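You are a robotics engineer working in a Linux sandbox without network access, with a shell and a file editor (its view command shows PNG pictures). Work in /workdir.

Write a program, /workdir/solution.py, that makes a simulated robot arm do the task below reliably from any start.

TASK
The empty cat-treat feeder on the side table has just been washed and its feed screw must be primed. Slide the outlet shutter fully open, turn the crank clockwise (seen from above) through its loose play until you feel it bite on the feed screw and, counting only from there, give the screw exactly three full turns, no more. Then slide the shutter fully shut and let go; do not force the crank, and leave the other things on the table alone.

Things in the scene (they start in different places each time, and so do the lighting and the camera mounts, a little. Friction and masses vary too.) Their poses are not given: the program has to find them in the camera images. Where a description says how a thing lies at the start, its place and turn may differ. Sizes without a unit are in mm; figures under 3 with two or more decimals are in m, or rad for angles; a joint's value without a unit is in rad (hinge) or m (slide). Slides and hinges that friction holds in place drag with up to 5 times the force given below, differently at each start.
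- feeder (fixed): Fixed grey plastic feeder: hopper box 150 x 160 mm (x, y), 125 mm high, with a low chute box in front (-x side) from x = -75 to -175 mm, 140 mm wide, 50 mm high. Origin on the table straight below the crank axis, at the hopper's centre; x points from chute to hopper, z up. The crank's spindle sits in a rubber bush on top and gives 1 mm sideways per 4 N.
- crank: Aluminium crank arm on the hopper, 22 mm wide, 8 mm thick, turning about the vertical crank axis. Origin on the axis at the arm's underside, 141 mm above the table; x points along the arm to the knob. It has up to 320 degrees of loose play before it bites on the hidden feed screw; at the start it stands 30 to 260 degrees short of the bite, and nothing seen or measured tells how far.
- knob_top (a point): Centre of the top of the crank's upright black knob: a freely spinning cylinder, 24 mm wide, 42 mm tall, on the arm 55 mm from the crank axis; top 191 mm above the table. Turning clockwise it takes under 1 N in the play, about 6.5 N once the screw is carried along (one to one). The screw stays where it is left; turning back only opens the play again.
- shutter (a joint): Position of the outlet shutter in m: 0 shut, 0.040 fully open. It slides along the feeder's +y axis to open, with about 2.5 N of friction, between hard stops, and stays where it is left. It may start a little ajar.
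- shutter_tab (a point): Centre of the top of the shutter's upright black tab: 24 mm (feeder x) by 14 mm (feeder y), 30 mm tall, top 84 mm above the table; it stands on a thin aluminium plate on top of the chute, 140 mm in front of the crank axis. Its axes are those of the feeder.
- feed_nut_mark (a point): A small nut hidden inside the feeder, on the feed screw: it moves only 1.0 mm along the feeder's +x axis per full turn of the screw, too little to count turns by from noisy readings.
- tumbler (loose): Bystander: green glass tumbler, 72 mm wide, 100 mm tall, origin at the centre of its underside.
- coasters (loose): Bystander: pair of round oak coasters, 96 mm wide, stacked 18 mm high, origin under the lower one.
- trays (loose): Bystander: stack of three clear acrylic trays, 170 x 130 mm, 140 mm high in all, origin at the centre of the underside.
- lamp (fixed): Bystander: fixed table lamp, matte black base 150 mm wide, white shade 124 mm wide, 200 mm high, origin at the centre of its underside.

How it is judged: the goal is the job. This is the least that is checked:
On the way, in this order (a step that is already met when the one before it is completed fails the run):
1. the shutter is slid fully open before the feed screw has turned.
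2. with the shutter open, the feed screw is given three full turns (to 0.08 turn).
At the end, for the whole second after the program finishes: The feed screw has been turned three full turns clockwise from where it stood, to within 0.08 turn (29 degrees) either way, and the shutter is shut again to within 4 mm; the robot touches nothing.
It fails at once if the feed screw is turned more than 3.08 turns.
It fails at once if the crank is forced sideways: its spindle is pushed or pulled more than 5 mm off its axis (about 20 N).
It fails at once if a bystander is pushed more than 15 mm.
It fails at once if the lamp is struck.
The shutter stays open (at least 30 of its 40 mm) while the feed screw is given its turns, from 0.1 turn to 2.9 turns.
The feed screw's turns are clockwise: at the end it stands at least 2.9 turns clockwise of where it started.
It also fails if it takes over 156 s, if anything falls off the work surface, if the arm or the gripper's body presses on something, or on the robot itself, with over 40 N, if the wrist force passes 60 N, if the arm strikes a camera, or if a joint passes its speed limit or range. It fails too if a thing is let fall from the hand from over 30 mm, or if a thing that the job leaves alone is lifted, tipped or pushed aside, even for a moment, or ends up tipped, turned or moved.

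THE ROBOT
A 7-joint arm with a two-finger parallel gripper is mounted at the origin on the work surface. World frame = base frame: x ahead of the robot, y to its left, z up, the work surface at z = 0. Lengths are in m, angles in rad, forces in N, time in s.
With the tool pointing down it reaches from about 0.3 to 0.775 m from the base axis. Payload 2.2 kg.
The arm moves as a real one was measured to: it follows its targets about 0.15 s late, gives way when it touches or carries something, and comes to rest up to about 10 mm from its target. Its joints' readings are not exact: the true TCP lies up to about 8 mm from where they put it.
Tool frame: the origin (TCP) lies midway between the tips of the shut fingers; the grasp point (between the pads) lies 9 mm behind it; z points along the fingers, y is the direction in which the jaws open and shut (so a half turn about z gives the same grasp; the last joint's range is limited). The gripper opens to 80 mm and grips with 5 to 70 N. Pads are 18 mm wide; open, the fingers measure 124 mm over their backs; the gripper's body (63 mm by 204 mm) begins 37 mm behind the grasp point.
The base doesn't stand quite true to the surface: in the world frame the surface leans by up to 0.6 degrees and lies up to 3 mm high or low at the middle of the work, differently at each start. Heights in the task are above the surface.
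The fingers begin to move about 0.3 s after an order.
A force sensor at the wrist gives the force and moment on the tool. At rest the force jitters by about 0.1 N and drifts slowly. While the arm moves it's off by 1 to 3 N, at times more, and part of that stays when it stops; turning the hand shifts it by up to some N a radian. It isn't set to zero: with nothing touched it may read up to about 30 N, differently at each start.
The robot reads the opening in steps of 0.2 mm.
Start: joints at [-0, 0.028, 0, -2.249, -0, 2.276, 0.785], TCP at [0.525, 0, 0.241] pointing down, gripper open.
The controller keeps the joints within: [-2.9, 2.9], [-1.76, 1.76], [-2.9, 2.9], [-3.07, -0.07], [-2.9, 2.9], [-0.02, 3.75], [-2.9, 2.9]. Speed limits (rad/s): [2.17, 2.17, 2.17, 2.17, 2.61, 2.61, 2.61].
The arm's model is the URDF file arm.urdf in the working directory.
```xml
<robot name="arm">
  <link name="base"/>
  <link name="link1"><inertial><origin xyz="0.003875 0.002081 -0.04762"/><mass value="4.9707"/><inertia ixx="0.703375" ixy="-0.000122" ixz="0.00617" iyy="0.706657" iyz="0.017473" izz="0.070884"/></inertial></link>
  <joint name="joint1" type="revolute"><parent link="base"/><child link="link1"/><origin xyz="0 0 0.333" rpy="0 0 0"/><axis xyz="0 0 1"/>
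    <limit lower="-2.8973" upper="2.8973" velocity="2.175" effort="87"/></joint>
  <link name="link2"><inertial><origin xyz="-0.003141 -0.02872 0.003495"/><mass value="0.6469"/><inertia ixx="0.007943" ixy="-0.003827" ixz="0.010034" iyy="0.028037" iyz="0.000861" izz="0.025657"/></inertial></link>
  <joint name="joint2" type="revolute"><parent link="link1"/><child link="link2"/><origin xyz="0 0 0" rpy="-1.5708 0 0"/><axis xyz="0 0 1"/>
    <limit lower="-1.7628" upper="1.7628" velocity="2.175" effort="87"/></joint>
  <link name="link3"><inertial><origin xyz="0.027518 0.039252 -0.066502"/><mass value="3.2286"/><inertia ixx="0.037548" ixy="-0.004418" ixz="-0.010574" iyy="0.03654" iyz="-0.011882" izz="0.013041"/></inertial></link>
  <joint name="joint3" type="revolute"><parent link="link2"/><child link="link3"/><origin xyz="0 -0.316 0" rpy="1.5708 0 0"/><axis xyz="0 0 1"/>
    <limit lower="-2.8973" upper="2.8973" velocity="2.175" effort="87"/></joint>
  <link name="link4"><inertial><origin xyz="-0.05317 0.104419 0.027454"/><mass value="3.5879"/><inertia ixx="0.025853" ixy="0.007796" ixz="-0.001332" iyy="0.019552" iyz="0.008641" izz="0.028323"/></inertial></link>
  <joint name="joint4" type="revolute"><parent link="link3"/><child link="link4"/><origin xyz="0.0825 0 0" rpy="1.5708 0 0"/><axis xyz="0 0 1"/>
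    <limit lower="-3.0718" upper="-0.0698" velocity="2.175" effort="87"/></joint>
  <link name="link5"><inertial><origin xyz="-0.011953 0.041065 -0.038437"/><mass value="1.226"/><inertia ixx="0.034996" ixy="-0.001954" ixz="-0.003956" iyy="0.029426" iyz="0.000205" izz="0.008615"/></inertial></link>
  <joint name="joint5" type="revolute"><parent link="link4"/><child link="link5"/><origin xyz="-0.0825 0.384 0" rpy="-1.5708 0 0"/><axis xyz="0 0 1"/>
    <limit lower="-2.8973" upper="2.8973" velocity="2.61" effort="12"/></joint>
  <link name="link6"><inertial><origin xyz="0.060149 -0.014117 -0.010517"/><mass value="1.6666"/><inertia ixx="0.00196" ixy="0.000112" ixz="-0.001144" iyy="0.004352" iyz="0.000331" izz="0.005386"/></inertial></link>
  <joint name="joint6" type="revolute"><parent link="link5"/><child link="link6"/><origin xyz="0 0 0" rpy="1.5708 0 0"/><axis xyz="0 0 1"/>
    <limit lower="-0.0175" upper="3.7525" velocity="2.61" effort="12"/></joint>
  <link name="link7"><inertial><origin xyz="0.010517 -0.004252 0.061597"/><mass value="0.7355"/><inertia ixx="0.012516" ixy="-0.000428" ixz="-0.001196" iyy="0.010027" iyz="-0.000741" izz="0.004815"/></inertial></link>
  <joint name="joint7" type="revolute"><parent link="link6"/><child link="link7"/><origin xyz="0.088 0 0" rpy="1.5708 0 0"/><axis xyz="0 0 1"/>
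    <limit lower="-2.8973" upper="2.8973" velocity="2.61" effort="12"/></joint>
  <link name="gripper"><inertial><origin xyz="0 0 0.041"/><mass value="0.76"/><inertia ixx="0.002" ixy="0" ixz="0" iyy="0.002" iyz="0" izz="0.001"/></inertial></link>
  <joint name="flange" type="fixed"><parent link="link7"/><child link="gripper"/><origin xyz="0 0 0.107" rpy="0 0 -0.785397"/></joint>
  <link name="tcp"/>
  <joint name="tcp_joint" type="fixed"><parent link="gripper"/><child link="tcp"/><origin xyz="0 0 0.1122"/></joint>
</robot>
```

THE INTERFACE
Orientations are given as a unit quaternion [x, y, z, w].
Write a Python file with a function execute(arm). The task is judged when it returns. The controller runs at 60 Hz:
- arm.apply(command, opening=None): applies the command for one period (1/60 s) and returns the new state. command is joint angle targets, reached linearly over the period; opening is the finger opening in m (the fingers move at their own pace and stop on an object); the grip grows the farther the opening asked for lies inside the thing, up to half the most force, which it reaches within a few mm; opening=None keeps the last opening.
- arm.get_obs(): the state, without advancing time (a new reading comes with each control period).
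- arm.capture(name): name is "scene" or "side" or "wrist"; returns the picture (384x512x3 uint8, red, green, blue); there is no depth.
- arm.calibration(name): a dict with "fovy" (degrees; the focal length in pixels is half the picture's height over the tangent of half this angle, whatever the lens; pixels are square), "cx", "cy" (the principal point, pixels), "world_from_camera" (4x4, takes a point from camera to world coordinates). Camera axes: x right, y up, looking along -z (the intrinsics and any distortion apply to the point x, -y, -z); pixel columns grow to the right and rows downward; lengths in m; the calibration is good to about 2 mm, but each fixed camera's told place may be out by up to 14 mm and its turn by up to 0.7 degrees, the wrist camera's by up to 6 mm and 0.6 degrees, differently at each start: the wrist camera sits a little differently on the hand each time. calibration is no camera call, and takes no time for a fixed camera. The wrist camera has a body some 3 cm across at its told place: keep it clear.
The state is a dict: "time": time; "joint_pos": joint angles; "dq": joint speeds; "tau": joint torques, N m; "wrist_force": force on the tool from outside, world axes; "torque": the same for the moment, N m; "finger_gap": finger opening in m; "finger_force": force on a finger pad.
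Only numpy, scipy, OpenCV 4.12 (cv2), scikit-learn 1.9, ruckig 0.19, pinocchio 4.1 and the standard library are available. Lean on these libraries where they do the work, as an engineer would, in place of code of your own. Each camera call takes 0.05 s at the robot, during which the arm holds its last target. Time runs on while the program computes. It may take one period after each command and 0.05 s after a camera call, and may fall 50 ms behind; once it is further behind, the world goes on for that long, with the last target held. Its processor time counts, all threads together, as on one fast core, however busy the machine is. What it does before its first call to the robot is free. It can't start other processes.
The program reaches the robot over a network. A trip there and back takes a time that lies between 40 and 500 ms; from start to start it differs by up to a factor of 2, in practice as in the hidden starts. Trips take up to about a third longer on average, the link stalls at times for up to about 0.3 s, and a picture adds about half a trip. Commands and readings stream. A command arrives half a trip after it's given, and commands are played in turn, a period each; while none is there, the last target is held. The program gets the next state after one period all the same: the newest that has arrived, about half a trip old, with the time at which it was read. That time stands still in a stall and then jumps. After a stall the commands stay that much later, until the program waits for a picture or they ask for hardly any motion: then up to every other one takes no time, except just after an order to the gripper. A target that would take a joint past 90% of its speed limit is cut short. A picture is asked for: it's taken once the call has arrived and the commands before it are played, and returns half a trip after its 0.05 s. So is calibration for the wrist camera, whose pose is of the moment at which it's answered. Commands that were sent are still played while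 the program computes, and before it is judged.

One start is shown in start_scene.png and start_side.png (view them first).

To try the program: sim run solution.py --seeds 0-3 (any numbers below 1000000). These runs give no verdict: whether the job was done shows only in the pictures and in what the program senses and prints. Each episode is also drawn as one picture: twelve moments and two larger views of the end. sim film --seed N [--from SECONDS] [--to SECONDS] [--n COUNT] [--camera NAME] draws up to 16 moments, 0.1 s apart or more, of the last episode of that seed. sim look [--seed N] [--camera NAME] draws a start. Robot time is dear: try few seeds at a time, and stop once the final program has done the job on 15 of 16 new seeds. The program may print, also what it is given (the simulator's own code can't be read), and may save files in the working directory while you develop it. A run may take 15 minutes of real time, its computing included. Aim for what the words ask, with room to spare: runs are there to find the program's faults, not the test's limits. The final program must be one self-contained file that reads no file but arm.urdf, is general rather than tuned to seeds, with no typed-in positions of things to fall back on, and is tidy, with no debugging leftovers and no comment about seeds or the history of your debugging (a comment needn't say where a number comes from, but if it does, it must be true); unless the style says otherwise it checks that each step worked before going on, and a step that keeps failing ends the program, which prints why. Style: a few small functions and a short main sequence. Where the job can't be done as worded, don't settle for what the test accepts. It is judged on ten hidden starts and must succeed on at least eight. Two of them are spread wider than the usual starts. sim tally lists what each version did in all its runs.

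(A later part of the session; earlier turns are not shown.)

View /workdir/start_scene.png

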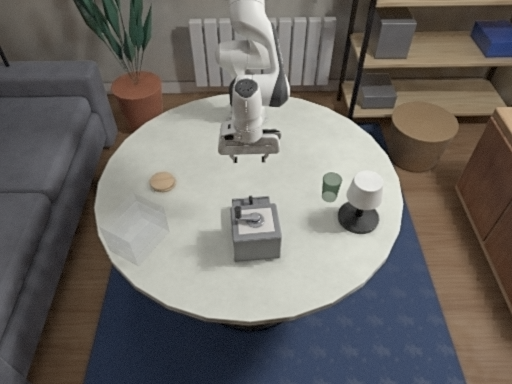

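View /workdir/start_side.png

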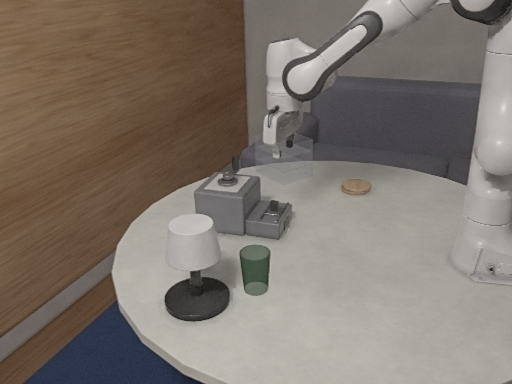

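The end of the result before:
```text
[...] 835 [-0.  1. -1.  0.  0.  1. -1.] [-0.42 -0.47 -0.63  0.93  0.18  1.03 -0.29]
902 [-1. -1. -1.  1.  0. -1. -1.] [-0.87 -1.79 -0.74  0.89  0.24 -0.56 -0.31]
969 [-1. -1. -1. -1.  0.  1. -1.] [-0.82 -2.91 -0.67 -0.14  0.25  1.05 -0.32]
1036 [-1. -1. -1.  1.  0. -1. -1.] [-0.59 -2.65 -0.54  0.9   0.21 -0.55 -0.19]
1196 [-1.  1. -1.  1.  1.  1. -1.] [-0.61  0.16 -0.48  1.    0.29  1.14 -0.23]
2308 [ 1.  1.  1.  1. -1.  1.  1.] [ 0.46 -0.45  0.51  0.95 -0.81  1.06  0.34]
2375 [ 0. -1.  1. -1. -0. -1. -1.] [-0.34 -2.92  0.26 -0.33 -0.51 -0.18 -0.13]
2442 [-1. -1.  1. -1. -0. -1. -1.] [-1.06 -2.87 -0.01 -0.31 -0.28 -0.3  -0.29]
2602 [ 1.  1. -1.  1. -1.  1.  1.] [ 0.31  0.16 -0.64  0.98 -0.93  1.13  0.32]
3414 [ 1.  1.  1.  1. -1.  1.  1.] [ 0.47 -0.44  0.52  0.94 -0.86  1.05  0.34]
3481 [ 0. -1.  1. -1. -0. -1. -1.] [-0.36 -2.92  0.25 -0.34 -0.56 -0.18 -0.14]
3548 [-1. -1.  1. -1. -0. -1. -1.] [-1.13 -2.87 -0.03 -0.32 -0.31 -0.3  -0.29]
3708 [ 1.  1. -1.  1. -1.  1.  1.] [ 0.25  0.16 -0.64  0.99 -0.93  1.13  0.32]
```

```bash
cd /workdir; python3 - <<'E'
s=open('solution.py').read()
s=s.replace("JOINT_FRICTION = np.array([0.6, 0.8, 0.5, 0.9, 0.5, 0.6, 0.3])","JOINT_FRICTION = np.array([0.6, 1.25, 0.52, 0.6, 0.52, 0.75, 0.3])   # N m, measured\nJOINT_BIAS = np.array([-0.22, -1.3, -0.06, 0.36, -0.32, 0.27, 0.0])  # N m, measured")
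s=s.replace("JOINT_FRICTION * self.heading)","JOINT_BIAS + JOINT_FRICTION * self.heading)")
open('solution.py','w').write(s)
s=open('an.py').read()
s=s.replace("I=[p[0]",'''    if n=='prime_screw':
        P=np.array([fk(q).translation for q in S[i:j,8:15]]);Q=np.array([fk(q).translation for q in S[i:j,19:26]]);c=F.translation
        a=np.unwrap(bearing(P-c));f=S[i:j,15:18]-z;m=slice(100,-400)
        sol=np.linalg.lstsq(np.c_[2*P[m,:2],np.ones(len(P[m]))],(P[m,:2]**2).sum(1),rcond=None)[0];print('centre err',(sol[:2]-c[:2])*1e3,'r',1e3*np.sqrt(sol[2]+sol[:2]@sol[:2]),'maxF',np.linalg.norm(f[:,:2],axis=1).max())
        im=np.full((500,1500,3),255,'u1')
        for v in range(-15,16,5):cv2.line(im,(0,250-v*15),(1500,250-v*15),(200,200,200) if v else (0,0,0))
        for y,col in(((f*unit(a+np.pi/2)).sum(1),(0,0,255)),((f*unit(a)).sum(1),(255,0,0)),(f[:,2],(0,160,0)),((P[:,2]-c[2]-KNOB_GRIP_Z)*1e3,(0,160,200))):
            cv2.polylines(im,[np.c_[20+np.degrees(a[0]-a),250-15*y].astype(int)],False,col)
        cv2.imwrite(f'pics/c{sys.argv[1]}.png',im)
I=[p[0]''')
open('an.py','w').write(s)
E
cat solution.py tail.py > dev.py; sim run dev.py --seeds 3; python3 an.py 1
```

```text
seed 3: ran (113.9 s, 0.54 s of it while the program computed)
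  peaks (forces smoothed over 0.04 s; joint_speed as a share of its limit): {'wrist_N': 21.11, 'joint_speed': 0.6}
  printed:
      grip t=23.1 F [-1.5 -0.6  2. ] err [-0.1  0.9  1.6] gap 13.9
    shutter at its stop, seen at 40.5 mm
      grip t=50.2 F [ 0.6 -0.2  0.5] err [-0.7 -0.2  0.9] gap 23.5
    bite felt after 94 degrees: 6.1 N more drag
    screw given 3.001 turns
      grip t=99.0 F [-1.3 -0.7  1.5] err [-0.2  0.7  1.7] gap 13.9
    shutter at its stop, seen at 0.0 mm
    feeder primed
    log 1
seed 3 drawn, picture: /workdir/pics/film_10_3.png
1 run
[638.4 -12.5  -0.6] -2.7367424596406225
locate_feeder 11.2 11.2 None [ 1.9  0.3 -1.2]
find_tab 15.6 15.6 [-140.    1.] [-0.6 -1.  -1.3]
settle 17.1 19.3 None [1.  0.6 0.2]
grip 15.6 23.1 None [-0.1  0.9  1.6]
push_to_stop 23.1 29.7 None [  0.1 -26.4   1.8]
let_go 29.7 33.2 None [  4.3  -0.1 -44.5]
find_tab 35.8 35.8 [-139.    40.5] [  3.1  -0.8 -34.3]
find_knob 40.8 40.8 325.02393995264396 [-0.  -1.3 -0.3]
settle 43.1 46.4 None [-0.8 -0.3  0.3]
grip 42.4 50.2 None [-0.7 -0.2  0.9]
let_go 84.6 87.8 None [  1.9   0.5 -38.6]
prime_screw 50.2 87.8 None [  1.9   0.5 -38.6]
centre err [0.8 1.4] r 54.59048704974528 maxF 9.14364969881868
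find_tab 91.5 91.5 [-140.    40.5] [-0.4 -1.3 -1.3]
settle 93.0 95.2 None [0.9 0.3 0.4]
grip 91.5 99.0 None [-0.2  0.7  1.7]
push_to_stop 99.0 105.5 None [-0.4 27.   1.6]
let_go 105.5 109.0 None [  4.4   1.9 -45.9]
find_tab 111.7 111.7 [-140.    0.] [  2.8   1.9 -41. ]
```

View /workdir/pics/c1.png

View /workdir/pics/film_10_3.png

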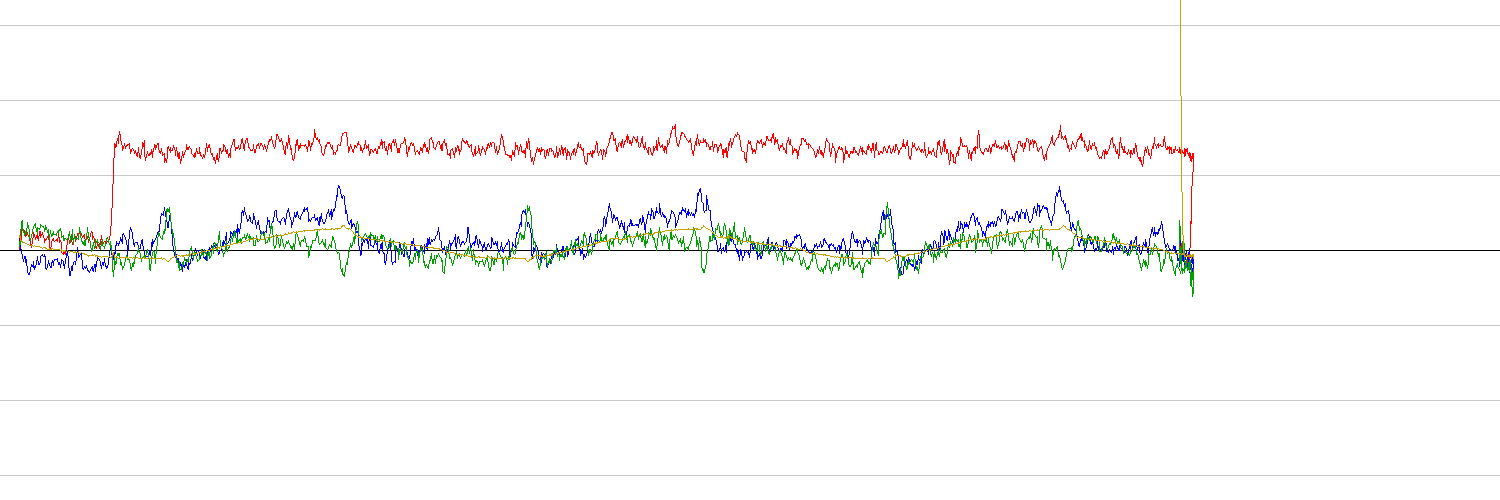

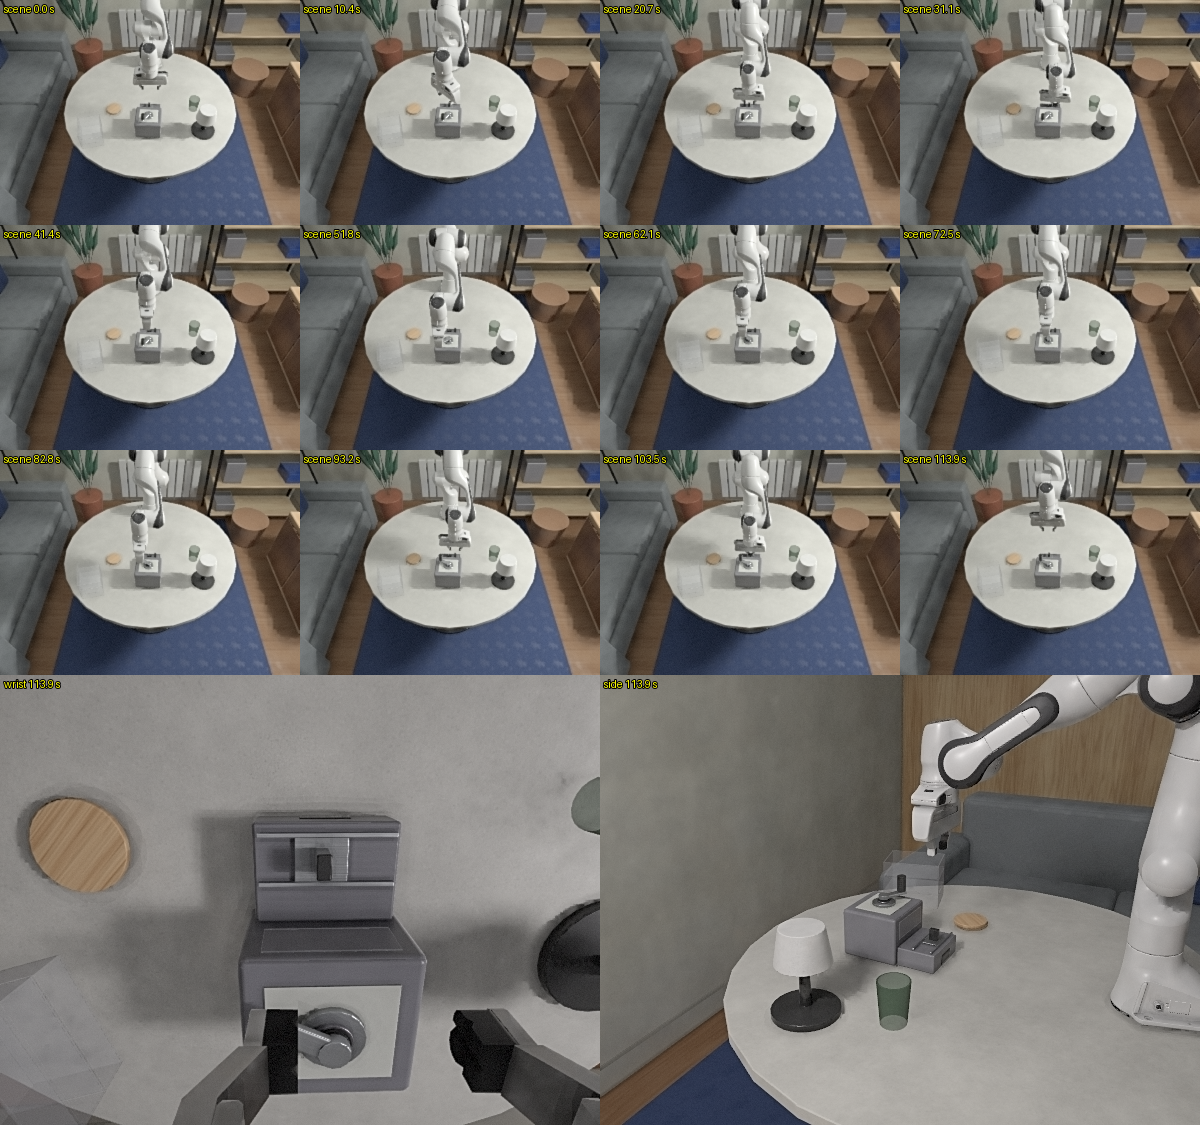

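```bash
cd /workdir; rm pics/look_*; for s in $(seq 0 79); do f=$(sim look --seed $s | awk '{print $2}'); mv $f d/look$s.png; done
cat > lay.py <<'E'
from solution import *
import pickle
out,_=pickle.load(open('d/p0.pkl','rb'));c=out[0][2];T=pin.SE3(c['world_from_camera']);T.translation=T.translation+[0,0,-.02]
C=Camera(192/np.tan(np.radians(c['fovy'])/2),np.array([c['cx'],c['cy']]),T,np.eye(3))
tiles=[]
for s in range(80):
    im=cv2.imread(f'd/look{s}.png');P=Picture(cv2.GaussianBlur(np.log(im.mean(2,dtype='f4')+10),(0,0),.5),pin.SE3.Identity())
    tiles.append(cv2.putText(im[150:280,110:400].copy(),str(s),(2,12),0,.45,(0,0,255)))
for k in (0,1): cv2.imwrite(f'pics/lay{k}.png',cv2.resize(np.vstack([np.hstack(tiles[i:i+5]) for i in range(40*k,40*k+40,5)]),None,fx=1.35,fy=1.35,interpolation=cv2.INTER_CUBIC))
np.set_printoptions(precision=2,suppress=True)
for r in(.33,.38,.45,.6):
  for d in (.4,.8,1.2): print(r,d,posture(np.array([r,0,.068]),hand_down(d,np.radians(22))),posture(np.array([r,0,.068]),hand_down(d+np.pi))[[3,6]])
print(posture(np.array([.74,0,.28]),hand_down(0)),posture(np.array([.79,0,.24]),hand_down(1.57)))
E
python3 lay.py
```

View /workdir/pics/lay0.png

View /workdir/pics/lay1.png

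```text
0.33 0.4 [ 2.14 -0.23 -2.33 -3.09 -0.14  3.57  0.29] [-2.93 -2.76]
0.33 0.8 [ 1.59 -0.39 -1.78 -3.04  0.26  3.34 -0.53] [-2.93  3.13]
0.33 1.2 [ 1.6  -0.23 -1.66 -2.91  0.94  2.97 -1.42] [-2.93  2.73]
0.38 0.4 [-4.44 -6.93 -0.91 -4.97  0.55  1.84 -4.2 ] [-2.78 -2.76]
0.38 0.8 [ 1.84 -0.4  -1.88 -2.86  0.69  3.26 -0.83] [-2.78  3.13]
0.38 1.2 [ 0.83  0.18 -0.82 -2.71  1.3   2.64 -1.61] [-2.78  2.73]
0.45 0.4 [ 2.55 -0.33 -2.74 -2.73 -0.44  3.36  0.61] [-2.56 -2.76]
0.45 0.8 [-3.81 -0.54  3.62 -2.15  3.45  3.47 -3.72] [-2.56  3.13]
0.45 1.2 [-0.06  0.24  0.04 -2.54  1.02  2.73 -1.39] [-2.56  2.73]
0.6 0.4 [-0.31  0.52  0.32 -2.25  0.27  3.1   0.05] [-2.02 -2.76]
0.6 0.8 [-0.35  0.53  0.35 -2.18  0.52  2.9  -0.58] [-2.02  3.13]
0.6 1.2 [-0.22  0.53  0.18 -2.08  0.6   2.64 -1.01] [-2.02  2.73]
[ 0.    0.67  0.   -1.19 -0.    1.86  0.79] [ 0.    0.99  0.   -0.73 -0.    1.72 -0.78]
```

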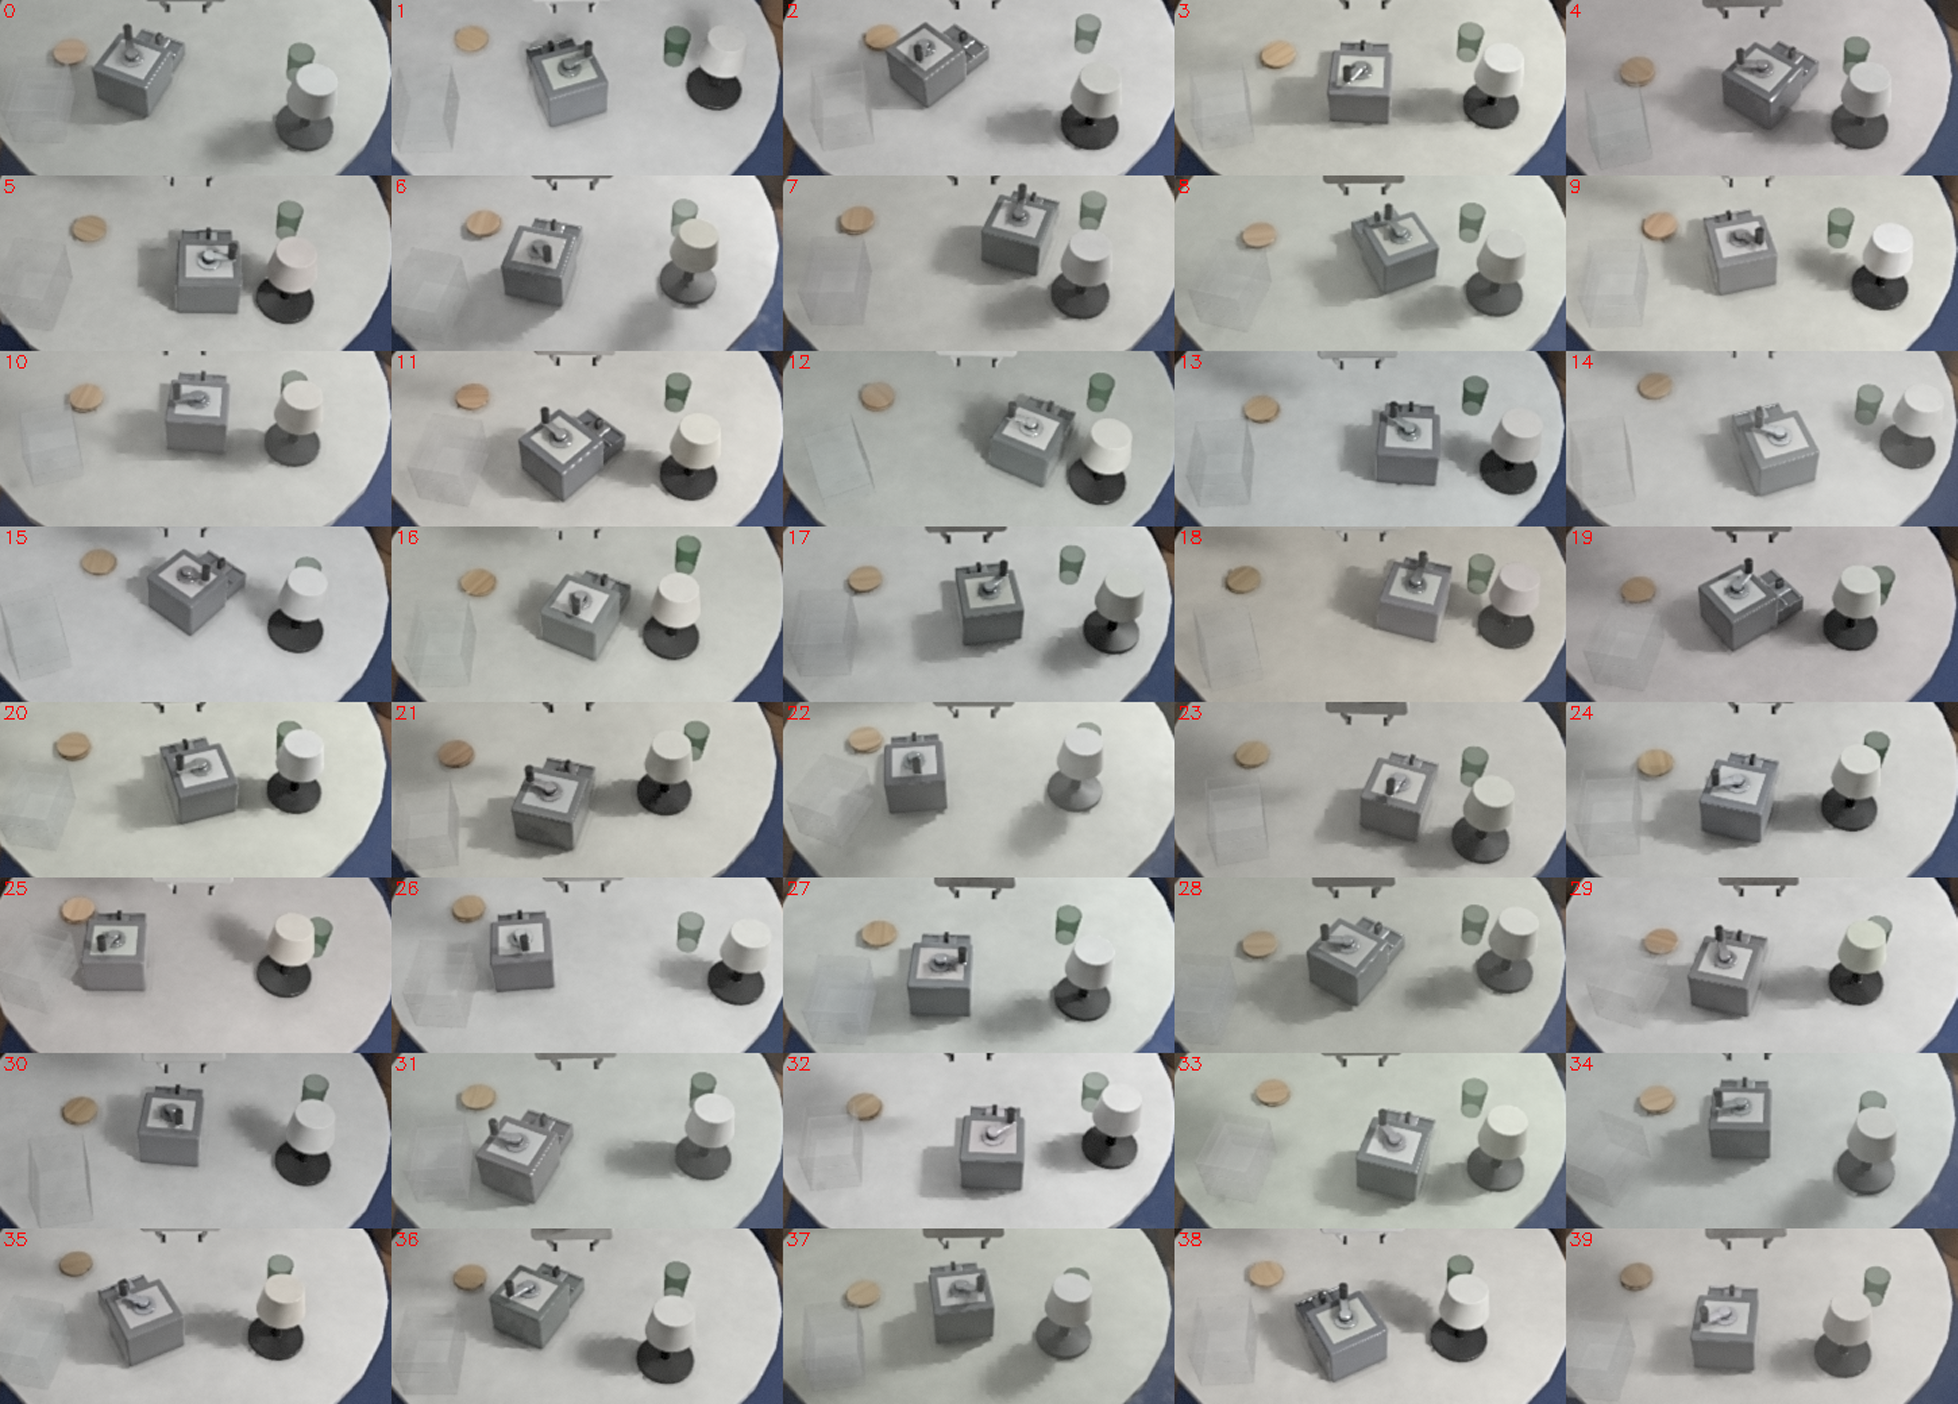

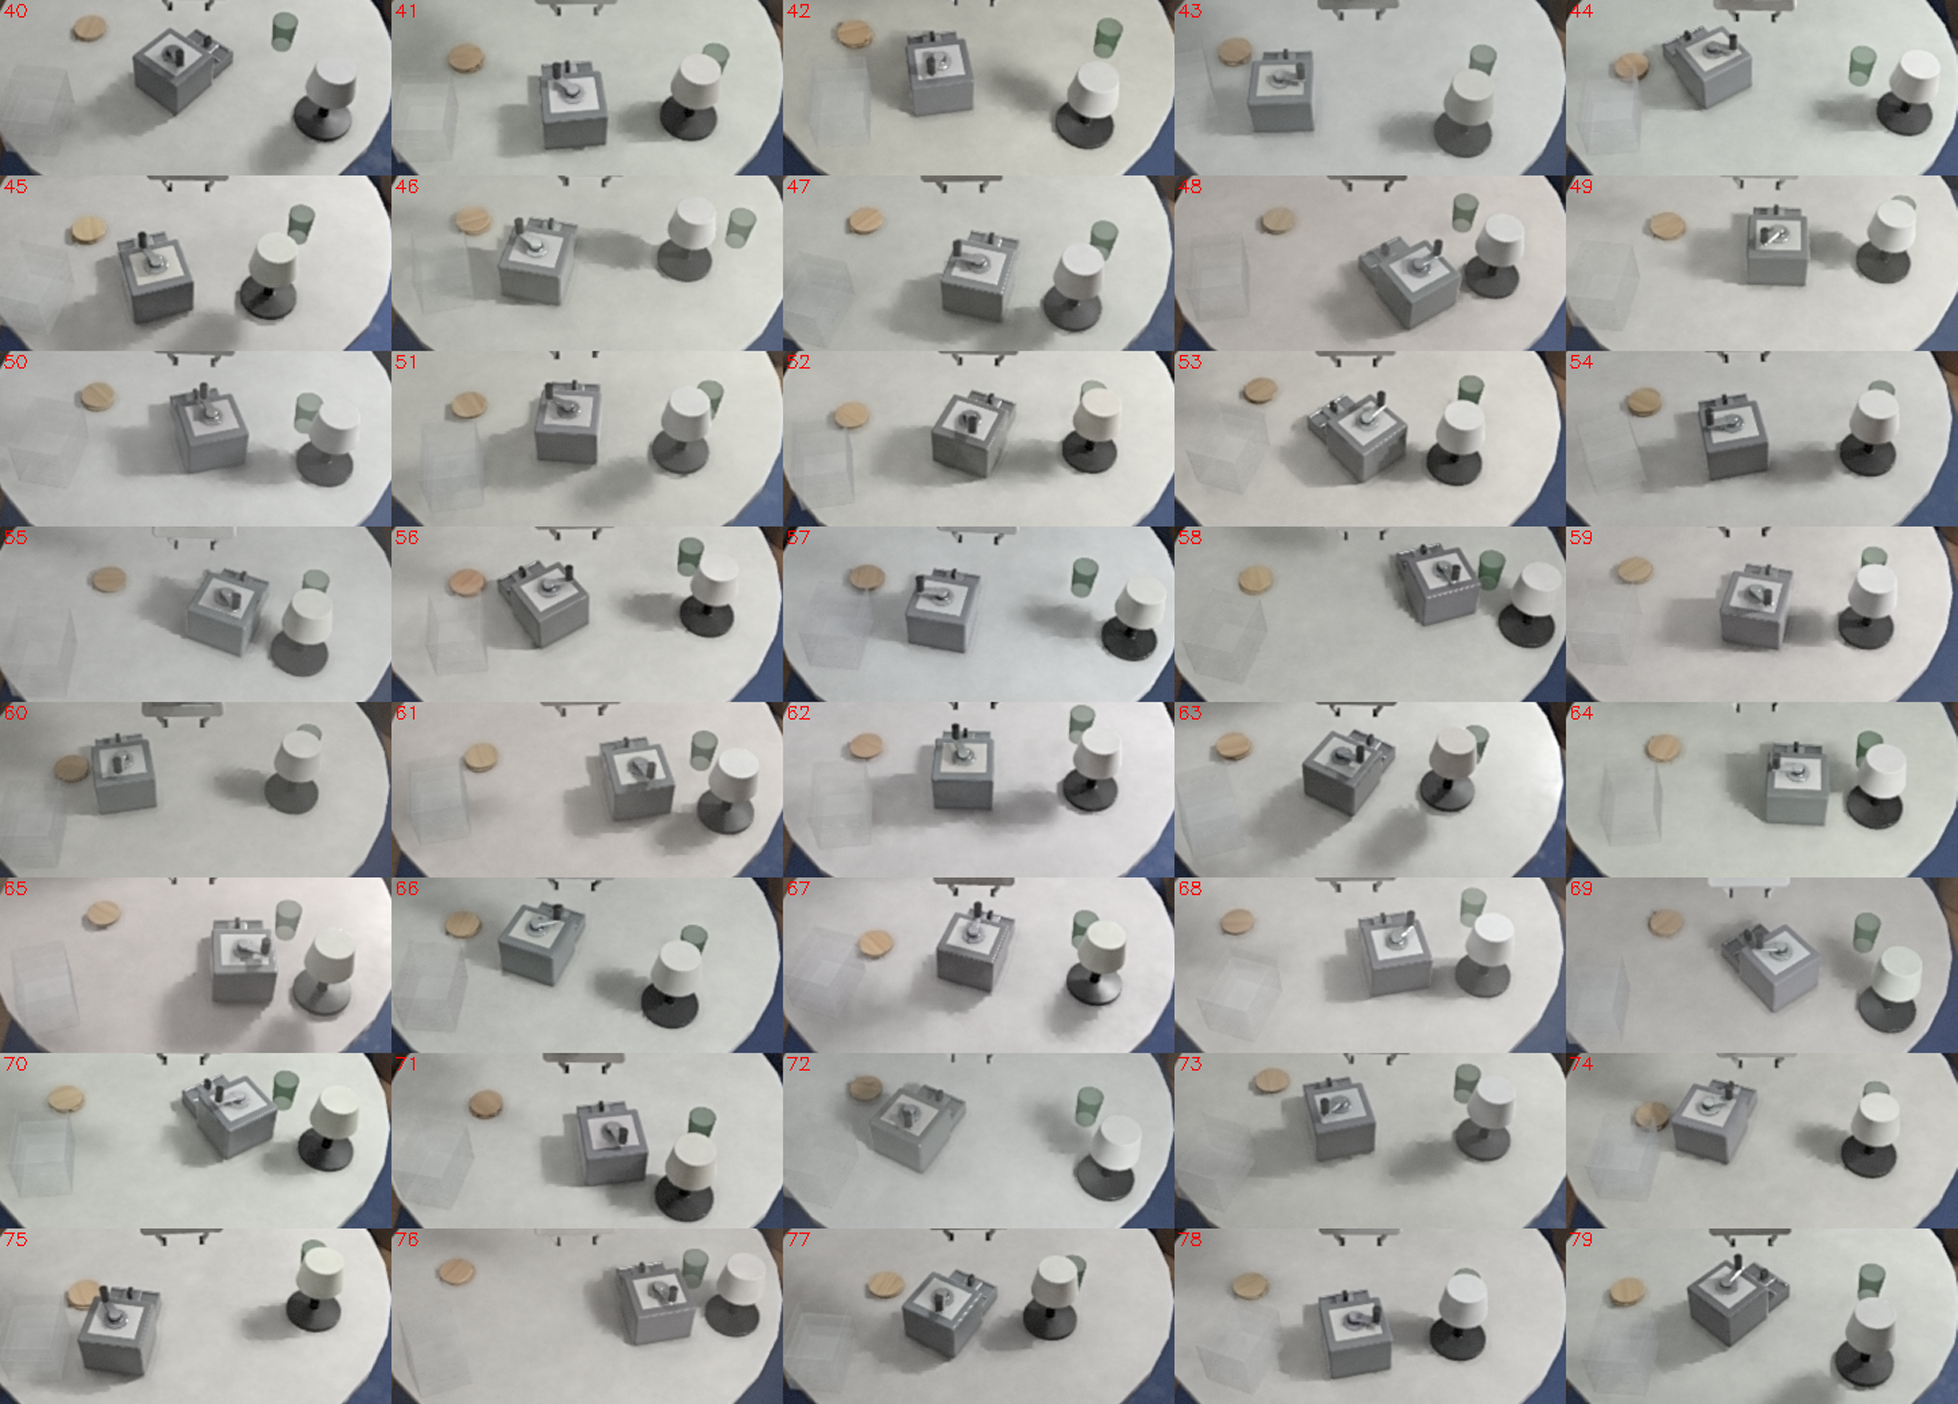

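```bash
cd /workdir; for s in $(seq 80 159); do f=$(sim look --seed $s | awk '{print $2}'); mv $f d/look$s.png; done
cat > lay.py <<'E'
from solution import *
import pickle
out,_=pickle.load(open('d/p0.pkl','rb'));c=out[0][2];T=pin.SE3(c['world_from_camera'])
C=Camera(192/np.tan(np.radians(c['fovy'])/2),np.array([c['cx'],c['cy']]),T,np.eye(3))
R=[]
for s in range(160):
    im=cv2.imread(f'd/look{s}.png');P=Picture(cv2.GaussianBlur(np.log(im.mean(2,dtype='f4')+10),(0,0),.5),pin.SE3.Identity())
    x,y,yaw=match_lid(C,P,(.6,0),.25,.003,np.radians(np.arange(-45,45,3)))
    def ch(a):
        p=place(upright(x,y,a),[[u,v,.05] for u in(-.165,-.15,-.13) for v in np.linspace(-.06,.06,9)]);return C.shade(P,p).mean()+ (.5 if abs(a)>1.25 else 0)
    yaw=min((yaw,yaw-np.pi/2,yaw+np.pi/2),key=ch)
    g=np.mgrid[.45:.85:.004,.1:.5:.004].reshape(2,-1).T;n=unit(np.linspace(-1.9,1.9,24))
    sc=C.contrast(P,np.c_[g,np.full(len(g),.008)][:,None]+.075*n,n,(.005,.01)).mean(1)-.5*C.shade(P,np.c_[g,np.full(len(g),.008)][:,None]+.055*n).mean(1);l=g[sc.argmax()]
    lf=place(upright(x,y,yaw).inverse(),np.r_[l,0])
    d=np.linalg.norm(np.maximum(abs(lf[:2]-[-.14,.02])-[.0315,.122],0))-.062
    tab=place(upright(x,y,yaw),[-.14,0,0])
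    R.append((s,x*1e3,y*1e3,np.degrees(yaw),np.degrees(yaw-bearing(tab)),1e3*np.linalg.norm(tab),d*1e3,np.linalg.norm(lf[:2])*1e3,*lf[:2]*1e3))
R=np.array(R);np.set_printoptions(precision=0,suppress=True,linewidth=150)
for c in(6,7,5): print(R[R[:,c].argsort()[:10]])
print(R[R[:,4].argsort()[-10:]],(R[:,4]>22).mean(),R.min(0),R.max(0))
E
python3 lay.py
cat > ikt.py <<'E'
from solution import *
np.set_printoptions(precision=2,suppress=True,linewidth=150)
for r in(.34,.38,.42,.47,.55):
  for d in (.38,.6,.8,1.1):
    F=upright(r+.14*np.cos(d),.14*np.sin(d),d);R=hand_down(d,np.radians(22));q=posture(place(F,[-.14,0,.28]),R);q0=q;Q=[q]
    for p in [(-.14,0,z) for z in np.linspace(.28,.068,107)]+[(-.14,y,.068) for y in np.linspace(0,.08,41)]+[(-.14,y,.068) for y in np.linspace(.08,-.04,61)]: q=ik(place(F,p),R,q);Q.append(q)
    Q=np.array(Q);print(r,d,q0,Q[107],'rad/m',(abs(np.diff(Q,axis=0)).max()/.002).round(1),'margin',min((Q-Q_LOW).min(),(Q_HIGH-Q).min()).round(2))
E
python3 ikt.py
```

```text
[[  84.  660.  177.  -66.  -93.  676.  -47.  193. -187.   50.]
 [  96.  579.  150.  -99. -125.  666.  -37.  203. -197.  -48.]
 [ 141.  606.  165.  -27.  -52.  533.  -24.  232. -146.  180.]
 [  48.  669.  159.  -57.  -82.  654.  -18.  223. -215.   60.]
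 [  19.  588.  -33.  -51.  -60.  506.   29.  313. -234.  208.]
 [  77.  600.  -60.  -30.  -31.  479.   36.  298. -177.  239.]
 [  16.  612.   18.  -24.  -33.  490.   37.  251.  -82.  237.]
 [ 104.  588.  132.  -30.  -53.  509.   39.  269. -115.  243.]
 [ 140.  645.   66.   -9.  -19.  514.   52.  271.  -92.  255.]
 [  12.  612.  171.  -27.  -53.  541.   52.  199.   -9.  198.]]
[[  84.  660.  177.  -66.  -93.  676.  -47.  193. -187.   50.]
 [  97.  666.  123.   36.   32.  554.  129.  198.   78.  182.]
 [  12.  612.  171.  -27.  -53.  541.   52.  199.   -9.  198.]
 [  89.  642.   81.  -12.  -24.  517.   57.  202.   -6.  202.]
 [  96.  579.  150.  -99. -125.  666.  -37.  203. -197.  -48.]
 [ 157.  639.  141.    6.   -8.  515.   83.  203.   24.  202.]
 [   5.  648.   69.    0.   -8.  513.   91.  209.   30.  207.]
 [  55.  597.  117.  -24.  -44.  500.   70.  214.    2.  214.]
 [ 151.  606.   87.   -3.  -14.  476.  123.  215.   65.  205.]
 [  76.  567.  228.   15.   -9.  472.   99.  217.   36.  214.]]
[[ 132.  519.   33.    0.   -5.  380.  213.  338.   99.  323.]
 [  10.  525.   45.   -6.  -15.  390.  121.  268.   25.  267.]
 [ 107.  531.   -6.    6.    9.  392.  218.  320.  126.  294.]
 [ 143.  513.  150.    9.  -10.  396.  243.  271.  193.  190.]
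 [ 146.  534.  -54.   -3.    4.  397.  237.  426.  -14.  426.]
 [  34.  543.  -15.   -3.   -2.  403.  224.  352.  102.  337.]
 [  70.  516.  147.   33.   23.  405.  242.  261.  193.  176.]
 [ 124.  513.  153.   36.   26.  406.  261.  279.  212.  181.]
 [  62.  546.   -3.    0.    0.  406.  181.  355.    8.  355.]
 [ 156.  510. -177.  -36.  -23.  408.  332.  593. -288.  519.]]
[[ 153.  591.   42.   36.   41.  479.  277.  284.  229.  167.]
 [ 138.  573.   39.   36.   41.  462.  228.  263.  177.  194.]
 [  99.  588.  -12.   33.   44.  479.  302.  407.  178.  366.]
 [  35.  627.  -96.   27.   45.  527.  256.  352.  159.  314.]
 [  53.  603.   27.   42.   50.  503.  231.  240.  185.  153.]
 [ 135.  609.    9.   42.   52.  512.  257.  260.  210.  154.]
 [  56.  576.  -63.   36.   53.  485.  350.  436.  238.  365.]
 [ 103.  666.  -42.   42.   56.  578.  356.  432.  255.  349.]
 [  44.  534.  -93.   36.   59.  456.  479.  527.  388.  357.]
 [ 142.  552. -153.   36.   64.  498.  525.  609.  366.  487.]] 0.16875 [   0.  495. -216.  -99. -125.  380.  -47.  193. -303.  -48.] [159. 687. 234.  42.  64. 676. 525. 609. 388. 591.]
0.34 0.38 [-0.   -0.84 -0.06 -3.01  0.2   2.52  0.22] [ 1.92 -0.35 -1.99 -3.05  0.32  3.57 -0.06] rad/m 25.7 margin -0.12
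0.34 0.6 [-0.02 -0.81 -0.07 -2.98  0.29  2.45 -0.09] [ 1.72 -0.47 -1.77 -3.    0.67  3.48 -0.63] rad/m 23.0 margin -0.11
0.34 0.8 [-0.04 -0.77 -0.08 -2.94  0.36  2.38 -0.35] [ 0.74  0.07 -0.64 -2.82  1.7   2.85 -1.58] rad/m 16.9 margin -0.04
0.34 1.1 [-0.08 -0.7  -0.08 -2.86  0.41  2.25 -0.71] [ 0.3   0.05 -0.28 -2.83  1.38  2.79 -1.61] rad/m 9.0 margin -0.0
0.38 0.38 [ 0.03 -0.66 -0.07 -2.91  0.21  2.6   0.21] [ 2.02 -0.41 -2.   -2.92  0.59  3.51 -0.27] rad/m 27.7 margin -0.02
0.38 0.6 [ 0.02 -0.63 -0.09 -2.87  0.32  2.52 -0.11] [ 0.74  0.17 -0.6  -2.71  1.8   2.88 -1.42] rad/m 17.9 margin 0.05
0.38 0.8 [-0.01 -0.6  -0.09 -2.83  0.39  2.44 -0.37] [ 0.42  0.13 -0.34 -2.72  1.6   2.85 -1.47] rad/m 10.8 margin 0.09
0.38 1.1 [-0.06 -0.54 -0.08 -2.76  0.44  2.3  -0.72] [ 0.17  0.12 -0.16 -2.73  1.29  2.77 -1.53] rad/m 6.7 margin 0.1
0.42 0.38 [ 0.04 -0.5  -0.07 -2.8   0.24  2.64  0.19] [ 0.61  0.25 -0.45 -2.59  1.87  2.96 -1.24] rad/m 19.3 margin 0.14
0.42 0.6 [ 0.03 -0.48 -0.09 -2.76  0.35  2.56 -0.13] [ 0.38  0.21 -0.27 -2.61  1.67  2.91 -1.32] rad/m 11.0 margin 0.18
0.42 0.8 [ 0.01 -0.45 -0.08 -2.72  0.42  2.47 -0.39] [ 0.23  0.2  -0.16 -2.62  1.48  2.86 -1.37] rad/m 7.7 margin 0.22
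0.42 1.1 [-0.04 -0.4  -0.07 -2.64  0.46  2.33 -0.73] [ 0.07  0.19 -0.07 -2.62  1.2   2.76 -1.44] rad/m 5.1 margin 0.2
0.47 0.38 [ 0.04 -0.33 -0.06 -2.65  0.28  2.66  0.16] [ 0.16  0.31 -0.02 -2.47  1.65  3.05 -1.08] rad/m 10.2 margin 0.3
0.47 0.6 [ 0.03 -0.31 -0.07 -2.61  0.39  2.58 -0.16] [ 0.12  0.29 -0.02 -2.49  1.47  2.95 -1.14] rad/m 7.1 margin 0.34
0.47 0.8 [ 0.   -0.29 -0.07 -2.57  0.45  2.49 -0.41] [ 0.06  0.28 -0.01 -2.5   1.3   2.87 -1.21] rad/m 5.4 margin 0.38
0.47 1.1 [-0.04 -0.24 -0.06 -2.49  0.49  2.34 -0.74] [-0.02  0.28  0.01 -2.49  1.06  2.75 -1.32] rad/m 3.6 margin 0.32
0.55 0.38 [ 0.01 -0.09 -0.03 -2.4   0.3   2.65  0.15] [-0.19  0.43  0.28 -2.35  0.9   3.13 -0.45] rad/m 3.7 margin 0.41
0.55 0.6 [-0.   -0.07 -0.03 -2.36  0.41  2.56 -0.17] [-0.12  0.42  0.18 -2.32  1.    2.99 -0.76] rad/m 3.6 margin 0.54
0.55 0.8 [-0.03 -0.05 -0.03 -2.32  0.47  2.47 -0.41] [-0.09  0.41  0.12 -2.3   0.96  2.87 -0.92] rad/m 3.4 margin 0.55
0.55 1.1 [-0.05 -0.01 -0.03 -2.24  0.49  2.31 -0.72] [-0.09  0.42  0.07 -2.25  0.84  2.71 -1.11] rad/m 3.3 margin 0.53
```

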